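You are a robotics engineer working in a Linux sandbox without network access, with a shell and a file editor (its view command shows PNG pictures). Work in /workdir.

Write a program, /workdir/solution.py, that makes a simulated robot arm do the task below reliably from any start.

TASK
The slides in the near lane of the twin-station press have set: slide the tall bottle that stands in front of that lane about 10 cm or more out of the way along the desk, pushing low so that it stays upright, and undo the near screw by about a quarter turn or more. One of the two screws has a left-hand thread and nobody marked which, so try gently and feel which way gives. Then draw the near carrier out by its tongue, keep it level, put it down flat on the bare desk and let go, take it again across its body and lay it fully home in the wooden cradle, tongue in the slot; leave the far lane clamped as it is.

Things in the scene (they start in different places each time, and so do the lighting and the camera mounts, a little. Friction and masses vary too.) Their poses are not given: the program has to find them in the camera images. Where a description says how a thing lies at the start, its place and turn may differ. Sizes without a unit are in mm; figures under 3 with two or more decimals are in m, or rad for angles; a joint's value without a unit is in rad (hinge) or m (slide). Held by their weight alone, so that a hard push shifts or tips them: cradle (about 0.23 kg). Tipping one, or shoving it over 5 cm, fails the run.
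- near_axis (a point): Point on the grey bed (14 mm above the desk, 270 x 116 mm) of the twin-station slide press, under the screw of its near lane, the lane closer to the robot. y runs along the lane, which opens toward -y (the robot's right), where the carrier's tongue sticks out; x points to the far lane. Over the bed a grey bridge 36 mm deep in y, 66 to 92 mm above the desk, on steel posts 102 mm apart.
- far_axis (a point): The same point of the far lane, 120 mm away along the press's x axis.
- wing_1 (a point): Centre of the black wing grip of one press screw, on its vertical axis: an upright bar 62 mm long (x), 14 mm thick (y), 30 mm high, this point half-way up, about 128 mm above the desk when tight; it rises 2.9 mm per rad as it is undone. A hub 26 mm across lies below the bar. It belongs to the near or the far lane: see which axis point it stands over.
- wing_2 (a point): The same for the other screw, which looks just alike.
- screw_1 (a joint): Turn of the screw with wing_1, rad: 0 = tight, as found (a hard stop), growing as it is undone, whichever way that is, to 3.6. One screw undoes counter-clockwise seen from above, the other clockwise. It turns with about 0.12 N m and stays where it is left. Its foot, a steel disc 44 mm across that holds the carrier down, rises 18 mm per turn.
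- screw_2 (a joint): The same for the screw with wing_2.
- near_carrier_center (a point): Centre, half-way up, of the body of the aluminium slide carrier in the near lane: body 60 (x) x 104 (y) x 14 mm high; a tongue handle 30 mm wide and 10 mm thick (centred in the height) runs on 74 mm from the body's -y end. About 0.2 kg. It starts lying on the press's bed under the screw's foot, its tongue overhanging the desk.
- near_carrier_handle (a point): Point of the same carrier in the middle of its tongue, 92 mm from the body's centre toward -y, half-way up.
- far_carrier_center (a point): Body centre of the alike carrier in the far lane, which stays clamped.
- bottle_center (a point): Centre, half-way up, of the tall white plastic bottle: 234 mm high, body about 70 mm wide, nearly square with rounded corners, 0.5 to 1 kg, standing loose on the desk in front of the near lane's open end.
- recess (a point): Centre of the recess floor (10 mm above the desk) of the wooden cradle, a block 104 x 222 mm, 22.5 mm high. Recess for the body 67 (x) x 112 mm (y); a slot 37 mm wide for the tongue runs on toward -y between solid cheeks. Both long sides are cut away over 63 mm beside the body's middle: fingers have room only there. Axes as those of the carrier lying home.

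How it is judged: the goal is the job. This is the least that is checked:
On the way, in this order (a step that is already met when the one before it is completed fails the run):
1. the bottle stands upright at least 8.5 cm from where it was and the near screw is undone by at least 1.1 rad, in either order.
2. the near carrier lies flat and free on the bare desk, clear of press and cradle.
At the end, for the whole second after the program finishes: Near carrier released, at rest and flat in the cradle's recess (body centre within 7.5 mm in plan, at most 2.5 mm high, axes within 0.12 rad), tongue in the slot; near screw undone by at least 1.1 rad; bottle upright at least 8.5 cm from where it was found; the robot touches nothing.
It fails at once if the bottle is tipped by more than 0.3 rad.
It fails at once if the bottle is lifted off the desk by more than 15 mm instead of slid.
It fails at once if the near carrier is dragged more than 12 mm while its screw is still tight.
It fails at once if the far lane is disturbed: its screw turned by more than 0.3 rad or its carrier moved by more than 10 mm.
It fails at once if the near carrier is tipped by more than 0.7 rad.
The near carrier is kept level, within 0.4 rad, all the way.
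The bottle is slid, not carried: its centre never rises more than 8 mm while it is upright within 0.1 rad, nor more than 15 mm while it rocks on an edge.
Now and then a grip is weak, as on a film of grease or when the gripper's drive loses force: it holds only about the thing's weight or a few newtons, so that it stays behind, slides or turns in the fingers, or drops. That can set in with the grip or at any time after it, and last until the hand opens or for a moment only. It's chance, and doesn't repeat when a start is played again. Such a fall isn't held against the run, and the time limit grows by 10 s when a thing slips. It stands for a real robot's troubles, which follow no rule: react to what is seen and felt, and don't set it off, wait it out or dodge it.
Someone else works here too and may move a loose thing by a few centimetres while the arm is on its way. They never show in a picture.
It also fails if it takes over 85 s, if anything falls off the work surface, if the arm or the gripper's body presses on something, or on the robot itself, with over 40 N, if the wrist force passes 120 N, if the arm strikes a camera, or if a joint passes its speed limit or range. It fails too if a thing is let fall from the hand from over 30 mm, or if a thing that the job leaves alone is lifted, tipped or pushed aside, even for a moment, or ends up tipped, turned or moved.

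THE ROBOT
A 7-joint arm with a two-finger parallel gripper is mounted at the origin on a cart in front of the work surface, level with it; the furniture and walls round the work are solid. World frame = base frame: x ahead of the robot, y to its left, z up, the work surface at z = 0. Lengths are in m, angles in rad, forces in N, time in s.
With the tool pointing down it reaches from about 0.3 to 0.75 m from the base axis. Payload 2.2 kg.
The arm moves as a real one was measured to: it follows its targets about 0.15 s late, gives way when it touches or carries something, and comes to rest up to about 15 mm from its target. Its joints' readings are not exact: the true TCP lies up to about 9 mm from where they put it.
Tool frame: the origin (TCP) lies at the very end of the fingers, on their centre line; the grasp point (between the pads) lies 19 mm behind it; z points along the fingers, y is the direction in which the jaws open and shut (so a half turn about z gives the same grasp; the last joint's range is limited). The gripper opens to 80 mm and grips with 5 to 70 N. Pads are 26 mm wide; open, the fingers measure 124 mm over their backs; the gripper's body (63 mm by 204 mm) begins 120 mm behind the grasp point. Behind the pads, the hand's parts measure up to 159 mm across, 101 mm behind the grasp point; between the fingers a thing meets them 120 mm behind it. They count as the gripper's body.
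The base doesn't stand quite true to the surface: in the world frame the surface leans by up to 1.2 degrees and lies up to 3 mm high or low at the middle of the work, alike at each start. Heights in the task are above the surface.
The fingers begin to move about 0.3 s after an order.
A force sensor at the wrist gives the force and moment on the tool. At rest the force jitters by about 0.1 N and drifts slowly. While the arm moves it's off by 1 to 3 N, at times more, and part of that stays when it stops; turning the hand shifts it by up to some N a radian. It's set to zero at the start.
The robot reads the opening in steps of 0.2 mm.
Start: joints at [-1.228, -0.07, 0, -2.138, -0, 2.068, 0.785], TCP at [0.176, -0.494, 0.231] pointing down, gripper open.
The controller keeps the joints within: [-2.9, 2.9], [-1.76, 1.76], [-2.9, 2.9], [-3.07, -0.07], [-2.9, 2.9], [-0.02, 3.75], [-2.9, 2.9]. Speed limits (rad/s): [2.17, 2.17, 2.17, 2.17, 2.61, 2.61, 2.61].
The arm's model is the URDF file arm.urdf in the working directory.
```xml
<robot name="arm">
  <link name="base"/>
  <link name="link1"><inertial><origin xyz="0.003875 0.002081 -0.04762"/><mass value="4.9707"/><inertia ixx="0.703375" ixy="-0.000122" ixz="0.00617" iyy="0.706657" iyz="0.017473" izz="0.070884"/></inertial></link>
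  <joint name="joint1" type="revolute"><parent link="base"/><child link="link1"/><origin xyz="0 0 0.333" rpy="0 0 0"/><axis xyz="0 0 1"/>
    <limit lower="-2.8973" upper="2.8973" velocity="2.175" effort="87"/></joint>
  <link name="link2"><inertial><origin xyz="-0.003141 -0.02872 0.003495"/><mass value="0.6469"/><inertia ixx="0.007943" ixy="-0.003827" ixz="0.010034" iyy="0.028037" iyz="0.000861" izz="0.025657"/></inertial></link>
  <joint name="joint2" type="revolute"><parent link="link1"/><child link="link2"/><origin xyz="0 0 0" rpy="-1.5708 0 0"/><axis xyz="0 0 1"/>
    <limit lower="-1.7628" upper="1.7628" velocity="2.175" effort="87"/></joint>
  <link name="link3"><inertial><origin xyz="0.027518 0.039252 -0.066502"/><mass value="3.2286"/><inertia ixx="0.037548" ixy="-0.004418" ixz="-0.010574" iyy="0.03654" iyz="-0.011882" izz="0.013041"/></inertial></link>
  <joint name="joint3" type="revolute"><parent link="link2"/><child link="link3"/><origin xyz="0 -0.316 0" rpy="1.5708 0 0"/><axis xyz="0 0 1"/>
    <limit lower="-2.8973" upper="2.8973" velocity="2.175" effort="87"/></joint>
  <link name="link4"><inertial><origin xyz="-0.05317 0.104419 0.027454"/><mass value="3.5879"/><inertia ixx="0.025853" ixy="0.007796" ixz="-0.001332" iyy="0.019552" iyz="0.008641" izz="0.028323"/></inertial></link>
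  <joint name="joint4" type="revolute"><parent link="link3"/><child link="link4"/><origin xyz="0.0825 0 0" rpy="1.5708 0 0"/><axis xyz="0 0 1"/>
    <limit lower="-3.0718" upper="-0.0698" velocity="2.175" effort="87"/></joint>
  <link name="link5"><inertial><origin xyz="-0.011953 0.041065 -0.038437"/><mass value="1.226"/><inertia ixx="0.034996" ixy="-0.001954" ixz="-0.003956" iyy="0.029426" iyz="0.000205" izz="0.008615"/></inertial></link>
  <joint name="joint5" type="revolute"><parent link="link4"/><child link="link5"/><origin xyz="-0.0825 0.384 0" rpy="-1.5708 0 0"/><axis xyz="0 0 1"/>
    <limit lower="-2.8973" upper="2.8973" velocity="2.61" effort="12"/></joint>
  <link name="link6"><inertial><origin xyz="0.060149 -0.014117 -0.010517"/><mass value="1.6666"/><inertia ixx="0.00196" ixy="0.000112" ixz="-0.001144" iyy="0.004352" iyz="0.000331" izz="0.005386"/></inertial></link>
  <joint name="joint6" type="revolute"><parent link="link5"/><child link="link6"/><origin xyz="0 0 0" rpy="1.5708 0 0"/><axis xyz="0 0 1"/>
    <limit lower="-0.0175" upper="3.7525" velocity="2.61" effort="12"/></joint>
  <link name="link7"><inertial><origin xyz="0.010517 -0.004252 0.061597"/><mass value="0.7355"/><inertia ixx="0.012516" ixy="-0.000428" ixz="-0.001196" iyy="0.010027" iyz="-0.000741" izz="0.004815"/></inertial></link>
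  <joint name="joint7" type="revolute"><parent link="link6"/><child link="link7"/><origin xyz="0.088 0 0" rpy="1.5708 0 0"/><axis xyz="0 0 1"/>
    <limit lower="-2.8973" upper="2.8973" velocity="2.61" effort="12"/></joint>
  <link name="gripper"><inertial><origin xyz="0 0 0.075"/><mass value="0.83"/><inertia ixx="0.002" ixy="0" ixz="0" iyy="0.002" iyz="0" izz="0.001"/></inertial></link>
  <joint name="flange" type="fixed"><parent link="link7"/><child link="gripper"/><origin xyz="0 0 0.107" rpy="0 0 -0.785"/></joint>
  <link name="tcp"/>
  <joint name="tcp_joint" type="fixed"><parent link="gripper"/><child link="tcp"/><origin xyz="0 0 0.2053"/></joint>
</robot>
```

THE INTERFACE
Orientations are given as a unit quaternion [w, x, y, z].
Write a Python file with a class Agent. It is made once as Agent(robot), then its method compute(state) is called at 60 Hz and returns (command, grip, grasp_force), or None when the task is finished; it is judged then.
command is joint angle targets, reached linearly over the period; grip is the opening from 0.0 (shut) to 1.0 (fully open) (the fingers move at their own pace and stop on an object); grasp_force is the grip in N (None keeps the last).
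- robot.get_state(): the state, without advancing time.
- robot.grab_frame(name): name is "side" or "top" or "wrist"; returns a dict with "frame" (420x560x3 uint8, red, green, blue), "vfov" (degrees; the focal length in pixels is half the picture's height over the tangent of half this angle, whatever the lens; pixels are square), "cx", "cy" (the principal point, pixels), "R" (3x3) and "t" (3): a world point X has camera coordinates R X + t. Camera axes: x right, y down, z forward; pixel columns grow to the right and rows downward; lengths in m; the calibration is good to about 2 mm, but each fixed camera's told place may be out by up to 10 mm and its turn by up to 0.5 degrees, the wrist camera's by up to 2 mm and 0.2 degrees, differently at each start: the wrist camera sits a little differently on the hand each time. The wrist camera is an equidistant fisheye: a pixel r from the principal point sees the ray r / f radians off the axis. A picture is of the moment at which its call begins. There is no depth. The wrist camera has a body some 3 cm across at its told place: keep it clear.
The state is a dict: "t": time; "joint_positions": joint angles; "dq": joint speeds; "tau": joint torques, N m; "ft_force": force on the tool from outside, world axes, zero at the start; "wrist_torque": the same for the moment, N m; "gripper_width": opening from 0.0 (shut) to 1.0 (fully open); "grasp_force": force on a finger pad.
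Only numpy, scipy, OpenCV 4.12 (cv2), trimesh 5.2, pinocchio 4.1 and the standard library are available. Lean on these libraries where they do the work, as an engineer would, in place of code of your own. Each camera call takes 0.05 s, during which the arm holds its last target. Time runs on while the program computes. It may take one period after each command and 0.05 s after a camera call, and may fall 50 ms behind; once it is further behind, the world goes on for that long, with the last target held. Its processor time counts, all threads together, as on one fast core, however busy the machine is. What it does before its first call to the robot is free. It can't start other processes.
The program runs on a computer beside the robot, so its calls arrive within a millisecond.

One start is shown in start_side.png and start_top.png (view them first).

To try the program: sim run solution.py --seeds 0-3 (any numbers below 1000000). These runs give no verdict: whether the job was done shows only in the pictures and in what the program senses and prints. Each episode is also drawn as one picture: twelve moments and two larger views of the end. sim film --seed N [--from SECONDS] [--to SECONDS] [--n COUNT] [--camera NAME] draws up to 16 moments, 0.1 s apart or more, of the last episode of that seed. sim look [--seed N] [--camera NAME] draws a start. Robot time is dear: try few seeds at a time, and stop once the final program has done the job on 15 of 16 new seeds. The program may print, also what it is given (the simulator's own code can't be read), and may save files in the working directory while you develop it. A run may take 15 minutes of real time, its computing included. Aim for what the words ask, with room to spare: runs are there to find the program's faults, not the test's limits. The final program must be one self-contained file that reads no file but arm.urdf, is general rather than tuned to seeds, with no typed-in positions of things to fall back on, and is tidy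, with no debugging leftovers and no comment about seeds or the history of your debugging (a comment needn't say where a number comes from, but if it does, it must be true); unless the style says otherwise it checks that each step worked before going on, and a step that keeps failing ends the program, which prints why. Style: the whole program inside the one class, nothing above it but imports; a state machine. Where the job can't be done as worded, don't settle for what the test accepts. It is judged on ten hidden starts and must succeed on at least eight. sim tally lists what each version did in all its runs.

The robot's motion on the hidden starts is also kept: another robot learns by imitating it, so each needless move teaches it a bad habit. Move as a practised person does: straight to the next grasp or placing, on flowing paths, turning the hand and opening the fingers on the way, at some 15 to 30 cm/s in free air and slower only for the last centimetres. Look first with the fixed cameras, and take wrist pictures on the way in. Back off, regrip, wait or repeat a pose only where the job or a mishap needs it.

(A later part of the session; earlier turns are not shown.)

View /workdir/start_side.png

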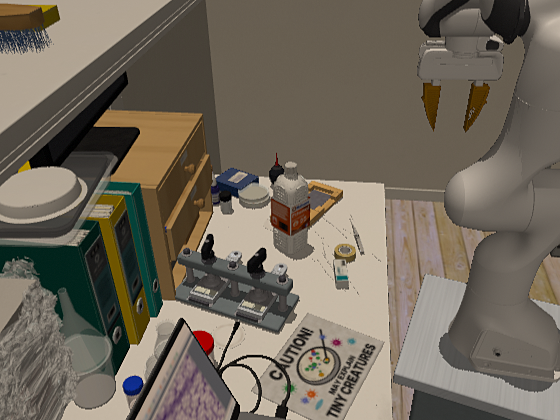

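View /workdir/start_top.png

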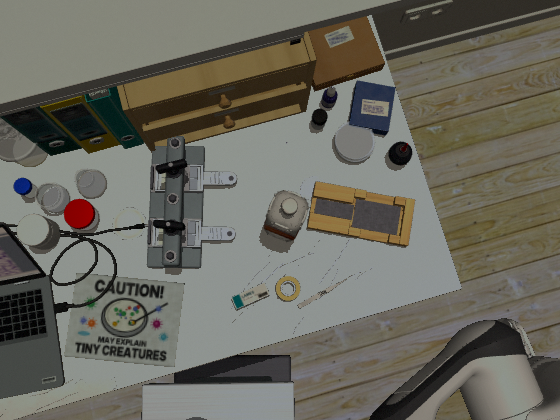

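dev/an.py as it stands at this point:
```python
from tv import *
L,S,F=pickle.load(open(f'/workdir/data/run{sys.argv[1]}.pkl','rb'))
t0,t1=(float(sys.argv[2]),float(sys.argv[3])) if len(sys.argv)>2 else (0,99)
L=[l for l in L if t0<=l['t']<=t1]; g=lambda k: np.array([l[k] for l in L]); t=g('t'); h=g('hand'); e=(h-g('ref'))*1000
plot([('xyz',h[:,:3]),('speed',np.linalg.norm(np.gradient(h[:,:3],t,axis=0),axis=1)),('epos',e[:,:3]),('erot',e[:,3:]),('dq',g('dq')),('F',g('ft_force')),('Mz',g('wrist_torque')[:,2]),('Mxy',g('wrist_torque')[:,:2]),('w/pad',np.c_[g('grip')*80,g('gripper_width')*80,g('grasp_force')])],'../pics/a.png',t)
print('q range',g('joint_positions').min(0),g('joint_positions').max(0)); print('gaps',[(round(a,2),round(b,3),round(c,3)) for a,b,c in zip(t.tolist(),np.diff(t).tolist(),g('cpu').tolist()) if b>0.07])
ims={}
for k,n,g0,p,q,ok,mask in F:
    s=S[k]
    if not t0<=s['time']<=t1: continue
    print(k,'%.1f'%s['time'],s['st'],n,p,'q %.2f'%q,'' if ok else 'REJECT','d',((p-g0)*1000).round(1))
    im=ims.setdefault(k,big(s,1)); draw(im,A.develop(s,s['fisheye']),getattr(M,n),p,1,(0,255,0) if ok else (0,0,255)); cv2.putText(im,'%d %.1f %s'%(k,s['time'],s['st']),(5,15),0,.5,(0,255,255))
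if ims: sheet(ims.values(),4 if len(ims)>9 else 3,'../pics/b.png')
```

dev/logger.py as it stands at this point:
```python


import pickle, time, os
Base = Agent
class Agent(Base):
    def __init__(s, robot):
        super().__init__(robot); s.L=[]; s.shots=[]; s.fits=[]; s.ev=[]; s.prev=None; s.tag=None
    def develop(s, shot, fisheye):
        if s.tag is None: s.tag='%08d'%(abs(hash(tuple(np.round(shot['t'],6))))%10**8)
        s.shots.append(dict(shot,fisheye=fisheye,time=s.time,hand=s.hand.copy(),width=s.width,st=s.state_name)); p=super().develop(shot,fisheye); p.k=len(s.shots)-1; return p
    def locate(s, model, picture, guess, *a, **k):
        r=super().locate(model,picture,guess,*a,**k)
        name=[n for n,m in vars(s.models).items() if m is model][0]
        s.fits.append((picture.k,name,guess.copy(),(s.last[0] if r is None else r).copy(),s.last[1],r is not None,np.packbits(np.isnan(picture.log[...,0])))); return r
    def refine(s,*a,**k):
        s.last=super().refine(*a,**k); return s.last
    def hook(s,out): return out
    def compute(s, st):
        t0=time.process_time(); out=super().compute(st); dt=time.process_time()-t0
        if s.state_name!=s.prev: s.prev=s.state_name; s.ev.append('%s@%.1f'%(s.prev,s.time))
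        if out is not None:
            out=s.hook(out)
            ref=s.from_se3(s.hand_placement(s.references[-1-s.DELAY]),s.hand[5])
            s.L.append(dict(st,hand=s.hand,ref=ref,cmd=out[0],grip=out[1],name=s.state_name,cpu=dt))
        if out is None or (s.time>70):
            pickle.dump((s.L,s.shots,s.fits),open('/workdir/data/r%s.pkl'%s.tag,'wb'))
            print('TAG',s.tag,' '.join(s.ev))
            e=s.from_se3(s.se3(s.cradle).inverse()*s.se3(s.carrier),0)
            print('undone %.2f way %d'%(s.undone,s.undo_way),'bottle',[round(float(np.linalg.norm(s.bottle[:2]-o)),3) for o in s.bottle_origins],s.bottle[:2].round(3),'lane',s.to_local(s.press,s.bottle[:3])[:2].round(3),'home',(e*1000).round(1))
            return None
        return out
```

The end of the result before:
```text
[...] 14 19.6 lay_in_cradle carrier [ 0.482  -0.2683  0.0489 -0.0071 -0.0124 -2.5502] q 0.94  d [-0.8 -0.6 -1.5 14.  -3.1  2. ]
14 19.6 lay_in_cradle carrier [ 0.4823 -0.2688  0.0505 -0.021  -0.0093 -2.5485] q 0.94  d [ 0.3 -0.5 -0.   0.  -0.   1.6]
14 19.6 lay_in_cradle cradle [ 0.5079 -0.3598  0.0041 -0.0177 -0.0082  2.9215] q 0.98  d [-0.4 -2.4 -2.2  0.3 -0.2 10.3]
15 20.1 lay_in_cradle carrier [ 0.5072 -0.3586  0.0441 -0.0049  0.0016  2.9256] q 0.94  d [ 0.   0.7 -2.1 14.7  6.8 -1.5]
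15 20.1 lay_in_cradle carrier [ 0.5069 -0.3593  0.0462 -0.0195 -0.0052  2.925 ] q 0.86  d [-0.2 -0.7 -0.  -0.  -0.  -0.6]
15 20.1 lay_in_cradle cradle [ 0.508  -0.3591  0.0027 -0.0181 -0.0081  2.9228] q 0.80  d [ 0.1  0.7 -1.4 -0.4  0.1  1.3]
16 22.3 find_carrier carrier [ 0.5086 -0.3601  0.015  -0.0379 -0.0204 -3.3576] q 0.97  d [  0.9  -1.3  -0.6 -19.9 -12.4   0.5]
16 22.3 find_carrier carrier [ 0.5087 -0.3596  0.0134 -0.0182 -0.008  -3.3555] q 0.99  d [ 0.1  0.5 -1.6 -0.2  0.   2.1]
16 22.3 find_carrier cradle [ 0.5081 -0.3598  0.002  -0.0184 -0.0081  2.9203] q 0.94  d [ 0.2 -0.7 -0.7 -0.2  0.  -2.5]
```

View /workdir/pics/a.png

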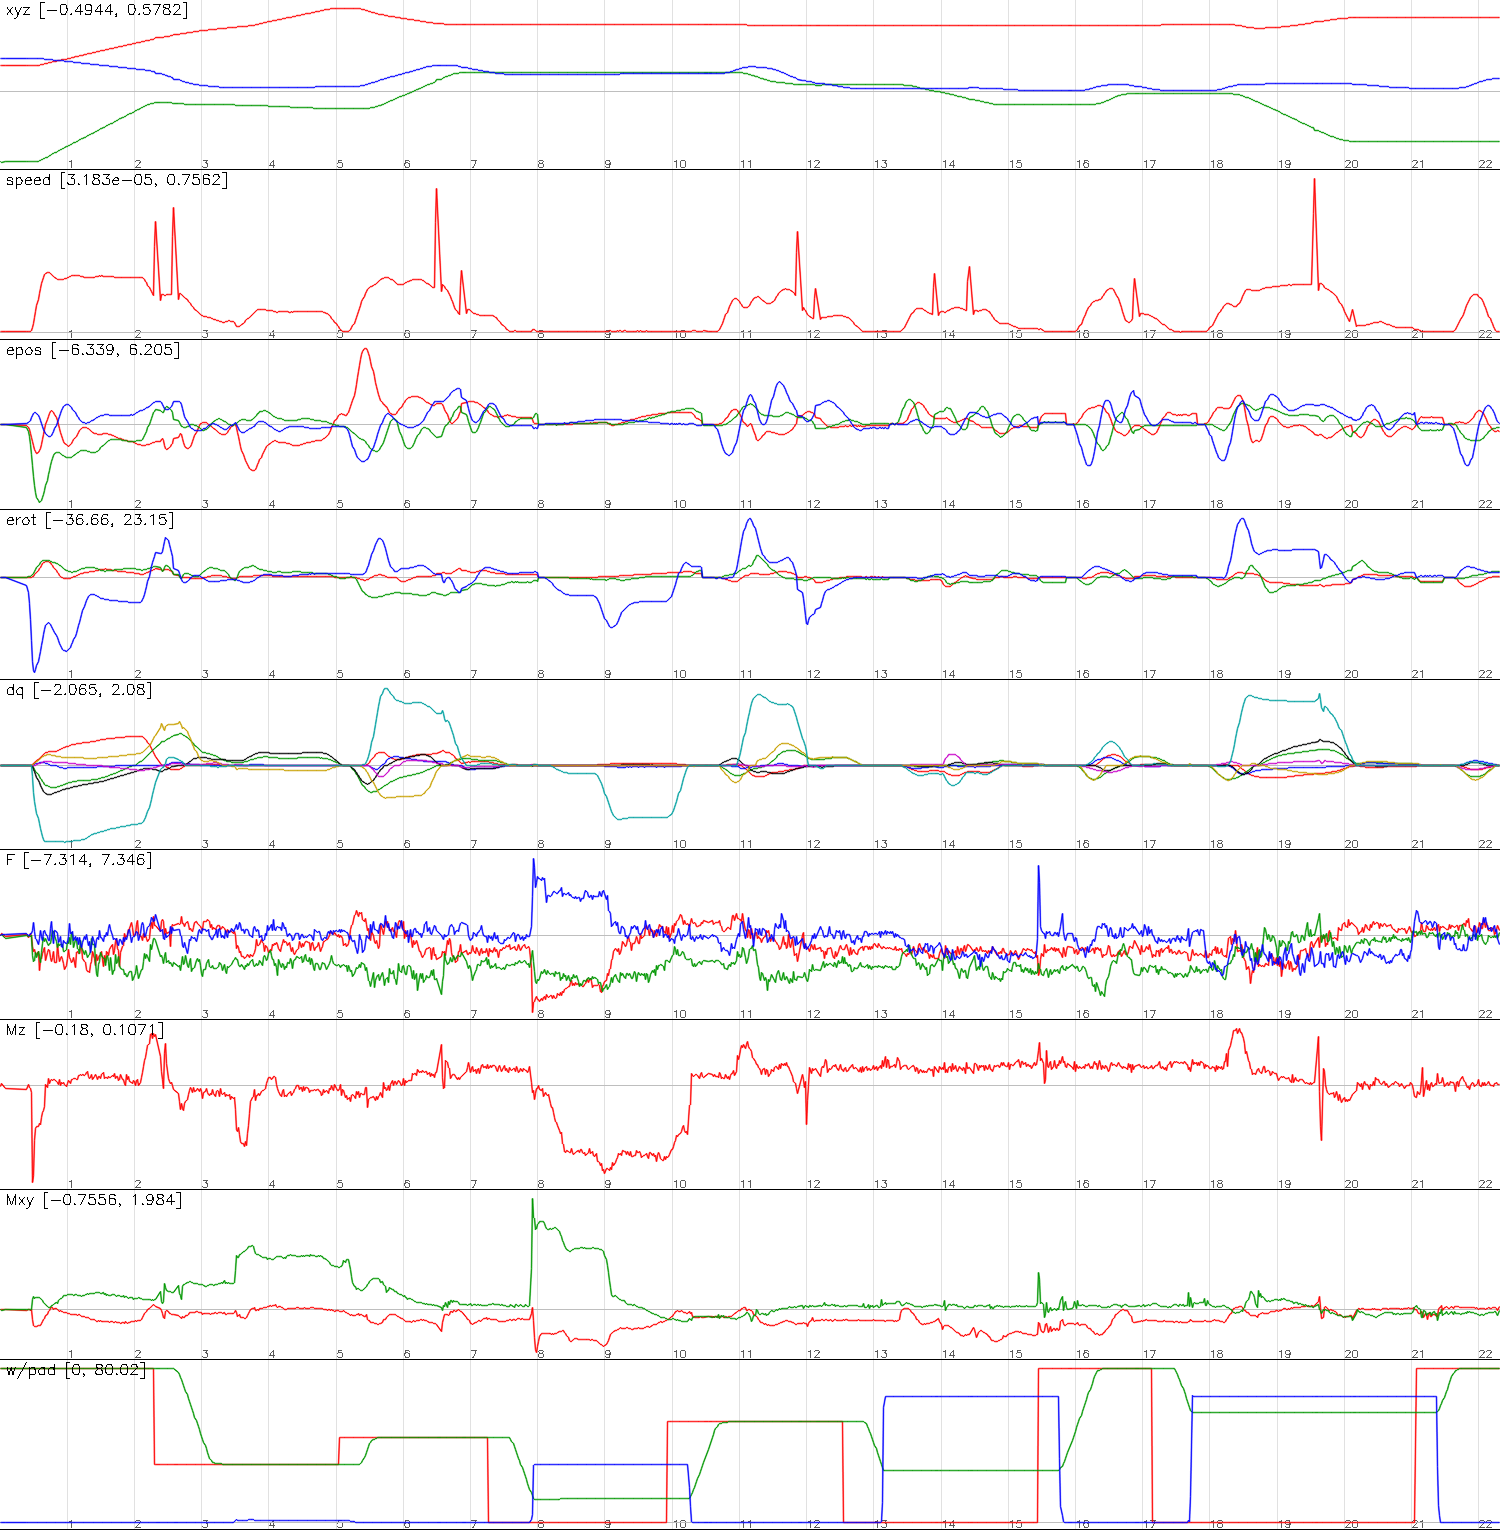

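```bash
cd /workdir/dev; sed -i 's/s.L.append(dict(st,hand/s.L.append(dict(st,t=s.time,hand/' logger.py; export OMP_NUM_THREADS=1; python an.py 1 0 33 | cut -c1-150; python an.py 1 15 32 >/dev/null; cp ../pics/b.png ../pics/c.png; python an.py 2 0 23 | cut -c1-150;  python an.py 2 12 23 >/dev/null;
```

View /workdir/pics/c.png

View /workdir/pics/a.png

```text
q range [-1.228  -0.6335 -0.1868 -2.9188 -0.1131  2.0679 -2.1704] [ 0.2342  0.561   0.1068 -1.6626  0.094   3.1408  2.3627]
gaps [(0.08, 0.333, 0.327), (27.58, 0.117, 0.078)]
0 0.0 survey press [ 0.4532  0.1461 -0.0032 -0.018  -0.008   0.1069] q 0.92  d [-71.8 146.1  -3.2   0.    0.  106.9]
0 0.0 survey cradle [ 0.485  -0.3601  0.0062 -0.018  -0.008   2.9691] q 0.95  d [ -40.  -360.1    6.2    0.    -0.  2969.1]
0 0.0 survey wing [ 0.4544  0.1449 -0.0032 -0.018  -0.008  -1.4753] q 1.00  d [    1.2    -1.2    -0.      0.     -0.  -1582.2]
1 0.1 survey bottle [ 0.5093 -0.0765  0.0012 -0.018  -0.008   0.472 ] q 0.74  d [ 29.5  26.   -0.3   0.    0.  365.1]
1 0.1 survey press [ 0.4553  0.1389 -0.003  -0.018  -0.008   0.1123] q 0.63  d [ 2.1 -7.2  0.1 -0.   0.   5.4]
2 2.5 push_bottle bottle [ 0.5209 -0.0846  0.0039 -0.0177 -0.0078  0.4802] q 0.96  d [ 13.6 -15.3   2.8   0.3   0.2   8.2]
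3 2.8 push_bottle bottle [ 0.5195 -0.0844  0.004  -0.0173 -0.0078  0.4804] q 0.89  d [-1.4  0.2  0.1  0.4 -0.   0.2]
4 6.8 grip_wing press [ 0.4674  0.1308 -0.0041 -0.0178 -0.0084  0.1092] q 0.86  d [ 14.3 -15.3  -0.9   0.2  -0.4   2.3]
4 6.8 grip_wing wing [ 0.467   0.1311 -0.0041 -0.0178 -0.0084 -1.4811] q 0.81  d [-0.4  0.4  0.   0.   0.  -5.8]
5 7.2 grip_wing press [ 0.4674  0.1318 -0.0036 -0.0178 -0.0089  0.1087] q 0.86  d [-0.   1.   0.5 -0.1 -0.5 -0.5]
5 7.2 grip_wing wing [ 0.4674  0.132  -0.0036 -0.0178 -0.0089 -1.4745] q 0.94  d [-0.   0.2  0.   0.  -0.   6.6]
6 11.3 undo_screw wing [ 0.4679  0.1353  0.002  -0.0178 -0.0089 -3.1471] q 0.85  d [ 0.5  3.3 -0.  -0.  -0.  28.3]
7 11.4 check_lane cradle [ 0.4991 -0.3744  0.0065 -0.018  -0.008   2.9692] q 0.94  d [ 14.1 -14.3   0.3   0.   -0.    0.1]
7 11.4 check_lane bottle [ 0.6419 -0.1363  0.0036 -0.018  -0.008   1.7969] q 0.43 REJECT d [ -2.3  -0.2   0.2   0.   -0.  620. ]
8 12.9 grip_tongue carrier [ 0.4703  0.1313  0.0104 -0.0178 -0.0089  0.0697] q 0.52  d [  3.   -0.7   0.    0.    0.  -39. ]
9 13.2 grip_tongue carrier [ 0.47    0.1316  0.0104 -0.0178 -0.0089  0.0715] q 0.49  d [-0.2  0.3 -0.   0.   0.   1.8]
10 15.0 draw_out carrier [ 0.4709  0.0912  0.0095 -0.0214 -0.0274  0.0796] q 0.89  d [ -2.4  -0.4  -2.3  -2.9 -17.2   7.5]
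10 15.0 draw_out carrier [ 0.4704  0.0917  0.0118 -0.0186 -0.0103  0.082 ] q 0.86  d [-0.5  0.5 -0.   0.   0.   2.4]
11 15.5 draw_out carrier [ 0.477   0.0401  0.0196  0.0348 -0.0267  0.0511] q 0.54  d [ -0.8   1.4   6.5  53.5 -17.3   8. ]
12 17.1 grip_body carrier [ 0.4845 -0.004  -0.0011 -0.018  -0.008  -0.0033] q 0.60  d [  1.6  -1.5  -0.    0.    0.  -10.8]
13 17.7 grip_body carrier [ 0.4853 -0.0037 -0.0011 -0.018  -0.008  -0.0077] q 0.51  d [ 0.9  0.2 -0.   0.  -0.  -4.4]
14 20.3 lay_in_cradle carrier [ 0.4944 -0.2728  0.0407  0.0242  0.0091 -2.4437] q 0.57  d [-2.4  3.3 -9.5 45.  18.  -5.8]
14 20.3 lay_in_cradle cradle [ 0.498  -0.3793  0.0045 -0.018  -0.0082  2.9748] q 0.99  d [-1.1 -4.9 -2.   0.  -0.2  5.6]
15 20.9 lay_in_cradle carrier [ 0.4974 -0.3809  0.0527 -0.0429  0.0018  2.9879] q 0.58  d [  0.3  -2.8   5.7 -25.3   8.    8.8]
15 20.9 lay_in_cradle cradle [ 0.4987 -0.3798  0.0027 -0.0184 -0.0082  2.9767] q 0.80  d [ 0.7 -0.5 -1.8 -0.4  0.   1.9]
16 23.2 find_carrier carrier [ 0.4964 -0.3839  0.0204 -0.0662 -0.0478 -3.3236] q 0.58  d [ -1.8  -3.9   4.5 -48.2 -39.8 -18.8]
16 23.2 find_carrier cradle [ 0.4986 -0.3803  0.0022 -0.0186 -0.0081  2.9743] q 0.94  d [-0.1 -0.6 -0.5 -0.2  0.1 -2.4]
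17 23.3 grip_body carrier [ 0.4967 -0.3838  0.0203 -0.0662 -0.0478 -3.3231] q 0.58  d [ 0.3  0.1 -0.1 -0.   0.   0.5]
18 23.7 grip_body carrier [ 0.4963 -0.3829  0.0203 -0.0662 -0.0478 -3.3287] q 0.58  d [-0.4  0.9  0.   0.   0.  -5.6]
19 24.7 lay_in_cradle carrier [ 0.4971 -0.3808  0.0149 -0.0352 -0.0521  2.9468] q 0.60  d [ 0.8  2.1 -5.4 31.1 -4.3 -7.6]
19 24.7 lay_in_cradle cradle [ 0.4987 -0.3793  0.0037 -0.0188 -0.0081  2.9773] q 0.65  d [ 0.1  1.1  1.5 -0.2  0.   3. ]
20 24.8 lay_in_cradle carrier [ 0.4976 -0.3794  0.0117 -0.0233 -0.0723  2.9451] q 0.60  d [  0.4   1.4  -3.2  11.8 -20.2  -1.8]
20 24.8 lay_in_cradle carrier [ 0.4973 -0.3808  0.0149 -0.0352 -0.0522  2.948 ] q 0.61  d [-0.3 -1.4 -0.  -0.   0.   2.9]
20 24.8 lay_in_cradle cradle [ 0.4987 -0.3793  0.0037 -0.0191 -0.0081  2.9772] q 0.65  d [ 0.  -0.   0.  -0.2  0.  -0.1]
21 27.6 find_carrier carrier [ 0.4983 -0.3827  0.0216 -0.0695 -0.0219 -3.3014] q 0.58  d [  0.3  -3.9   5.8 -51.5 -13.9   4.9]
21 27.6 find_carrier cradle [ 0.4993 -0.3807  0.0024 -0.0193 -0.0081  2.9795] q 0.94  d [ 0.6 -1.5 -1.4 -0.2  0.   2.3]
22 27.7 grip_body carrier [ 0.498  -0.3828  0.0216 -0.0695 -0.0219 -3.3023] q 0.54  d [-0.3 -0.1  0.   0.  -0.  -0.9]
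23 28.1 grip_body carrier [ 0.4983 -0.3822  0.0216 -0.0695 -0.0219 -3.3023] q 0.57  d [ 0.3  0.6  0.   0.  -0.  -0. ]
24 29.1 lay_in_cradle carrier [ 0.4985 -0.3842  0.0253 -0.0745  0.0032  2.9819] q 0.54  d [ 0.2 -2.   3.7 -4.9 25.1  1. ]
24 29.1 lay_in_cradle carrier [ 0.4989 -0.3823  0.0216 -0.0695 -0.0219  2.9792] q 0.56  d [ 0.4  1.9  0.   0.  -0.  -2.7]
24 29.1 lay_in_cradle cradle [ 0.4993 -0.3797  0.0037 -0.0194 -0.0081  2.9827] q 0.62  d [-0.   1.   1.4 -0.2 -0.   3.2]
25 29.2 lay_in_cradle carrier [ 0.4986 -0.383   0.0224 -0.064  -0.0201  2.9787] q 0.54  d [-0.3 -0.7  0.8  5.6  1.9 -0.5]
25 29.2 lay_in_cradle carrier [ 0.4988 -0.3824  0.0217 -0.0696 -0.022   2.9775] q 0.57  d [ 0.1  0.6  0.   0.  -0.  -1.2]
25 29.2 lay_in_cradle cradle [ 0.4993 -0.3797  0.0038 -0.0196 -0.0081  2.9829] q 0.62  d [ 0.   0.   0.  -0.2 -0.   0.2]
26 30.3 lay_in_cradle carrier [ 0.4992 -0.3801  0.0311  0.0209 -0.0279  2.9852] q 0.62  d [  0.2  -1.    2.1  40.  -17.8   2.8]
27 30.4 lay_in_cradle carrier [ 0.4996 -0.3747  0.0199  0.0904 -0.0567  2.9742] q 0.57  d [  0.3   5.7 -10.   70.1 -28.1 -10.8]
28 31.6 find_carrier carrier [ 0.5975 -0.4665  0.0141 -0.0228  0.0216 -4.0227] q 0.31 REJECT d [  98.3  -86.3   -1.8   -4.8   29.6 -724.5]
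29 32.3 find_carrier carrier [ 0.5706 -0.505  -0.0021  0.0164 -0.1233 -4.42  ] q 0.53  d [   71.4  -124.8   -18.     34.4  -115.3 -1121.8]
29 32.3 find_carrier cradle [ 0.5002 -0.3819  0.0019 -0.0199 -0.0081  2.9852] q 0.68  d [ 0.9 -2.1 -1.9 -0.3  0.   2.3]
q range [-1.228  -0.599  -0.098  -2.9511 -0.071   2.0679 -2.6168] [ 0.1746  0.296   0.1407 -2.1374  0.0377  3.1707  1.6934]
gaps [(0.08, 0.35, 0.353), (21.05, 0.117, 0.073)]
0 0.0 survey press [ 0.4644  0.1057 -0.0024 -0.018  -0.008  -0.0643] q 0.85  d [-60.6 105.7  -2.4   0.    0.  -64.3]
0 0.0 survey cradle [ 0.4961 -0.3176  0.0055 -0.018  -0.008   2.9435] q 1.00  d [ -28.9 -317.6    5.5    0.     0.  2943.5]
0 0.0 survey wing [ 0.4648  0.1053 -0.0024 -0.018  -0.008   1.0272] q 1.00  d [   0.4   -0.4    0.    -0.     0.  1091.4]
1 0.1 survey bottle [ 0.4815 -0.0881  0.0012 -0.018  -0.008  -0.2321] q 0.97  d [  33.1   55.7   -0.8    0.    -0.  -167.9]
1 0.1 survey press [ 0.4616  0.124  -0.0028 -0.018  -0.008  -0.0739] q 0.52  d [-2.8 18.3 -0.5 -0.   0.  -9.7]
2 2.3 push_bottle bottle [ 0.4841 -0.1165  0.     -0.0178 -0.0079 -0.2419] q 0.94  d [ -0.3 -10.1  -1.6   0.2   0.1  -9.8]
3 2.6 push_bottle bottle [ 0.4824 -0.1155  0.0015 -0.0175 -0.0078 -0.2429] q 0.94  d [-1.7  0.9  1.5  0.4  0.1 -1. ]
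4 6.8 grip_wing press [ 0.4634  0.0986 -0.0043 -0.0184 -0.0088 -0.0687] q 0.86  d [-1.  -7.1 -2.  -0.4 -0.8 -4.5]
4 6.8 grip_wing wing [ 0.4634  0.099  -0.0043 -0.0184 -0.0088  1.012 ] q 0.85  d [  0.    0.4   0.    0.    0.  -15.2]
5 7.2 grip_wing press [ 0.4628  0.0991 -0.0043 -0.0185 -0.0097 -0.0658] q 0.85  d [-0.6  0.4  0.  -0.1 -0.9  3. ]
5 7.2 grip_wing wing [ 0.4628  0.0992 -0.0043 -0.0185 -0.0097  1.0303] q 0.96  d [-0.   0.1  0.   0.  -0.  18.3]
6 11.3 undo_screw wing [ 0.4618  0.102   0.0009 -0.0185 -0.0097 -0.6522] q 0.88  d [-1.   2.8 -0.1 -0.   0.  18.2]
7 11.4 check_lane cradle [ 0.4942 -0.3239  0.0056 -0.018  -0.008   2.9437] q 1.00  d [-1.9 -6.4  0.1  0.   0.   0.2]
7 11.4 check_lane bottle [ 0.6209 -0.1147  0.0028 -0.018  -0.008  -0.0874] q 0.59  d [ -1.7   2.8  -0.1   0.   -0.  -73.5]
8 13.2 grip_tongue carrier [ 0.4625  0.098   0.0097 -0.0185 -0.0097 -0.0379] q 0.65  d [-0.2 -1.3 -0.   0.  -0.  27.8]
9 13.5 grip_tongue carrier [ 0.4625  0.0985  0.0097 -0.0185 -0.0097 -0.0402] q 0.72  d [ 0.   0.5 -0.   0.  -0.  -2.3]
10 15.2 draw_out carrier [ 0.4618  0.0587  0.0104 -0.0168 -0.0104 -0.0419] q 0.93  d [ 0.1  0.3 -0.6  2.6 -0.3 -2.3]
10 15.2 draw_out carrier [ 0.4618  0.0589  0.011  -0.0194 -0.0101 -0.042 ] q 0.93  d [ 0.   0.2 -0.   0.  -0.  -0.1]
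11 15.7 draw_out carrier [ 0.4571  0.0051  0.0085 -0.0407 -0.0156 -0.0938] q 0.82  d [ -0.2  -0.8  -3.6 -22.   -7.9   2.2]
11 15.7 draw_out carrier [ 0.4577  0.0057  0.0121 -0.0187 -0.0077 -0.0992] q 0.72  d [ 0.6  0.6 -0.   0.  -0.  -5.5]
12 17.5 grip_body carrier [ 0.4543 -0.0356 -0.002  -0.018  -0.008  -0.161 ] q 0.82  d [ 0.4 -0.3 -0.   0.  -0.   4. ]
13 18.0 grip_body carrier [ 0.455  -0.0352 -0.002  -0.018  -0.008  -0.1617] q 0.78  d [ 0.7  0.4 -0.   0.  -0.  -0.8]
14 21.1 find_carrier carrier [ 0.4571 -0.0368 -0.0032 -0.0208 -0.0081 -0.1653] q 0.83  d [  0.5  -1.  -11.3  -2.8  -0.1  -3.5]
14 21.1 find_carrier carrier [ 0.4571 -0.0367 -0.003  -0.018  -0.008  -0.1654] q 0.83  d [ 0.   0.1  0.2 -0.   0.  -0.1]
14 21.1 find_carrier cradle [ 0.5059 -0.2783  0.0049 -0.018  -0.008   2.9493] q 0.20 REJECT d [11.7 45.6 -0.7  0.  -0.   5.6]
15 21.4 grip_body carrier [ 0.4572 -0.0363 -0.003  -0.018  -0.008  -0.1664] q 0.89  d [ 0.   0.5 -0.   0.  -0.  -1.1]
16 21.6 grip_body carrier [ 0.457  -0.0359 -0.003  -0.018  -0.008  -0.1654] q 0.81  d [-0.1  0.4  0.  -0.   0.   1. ]
```

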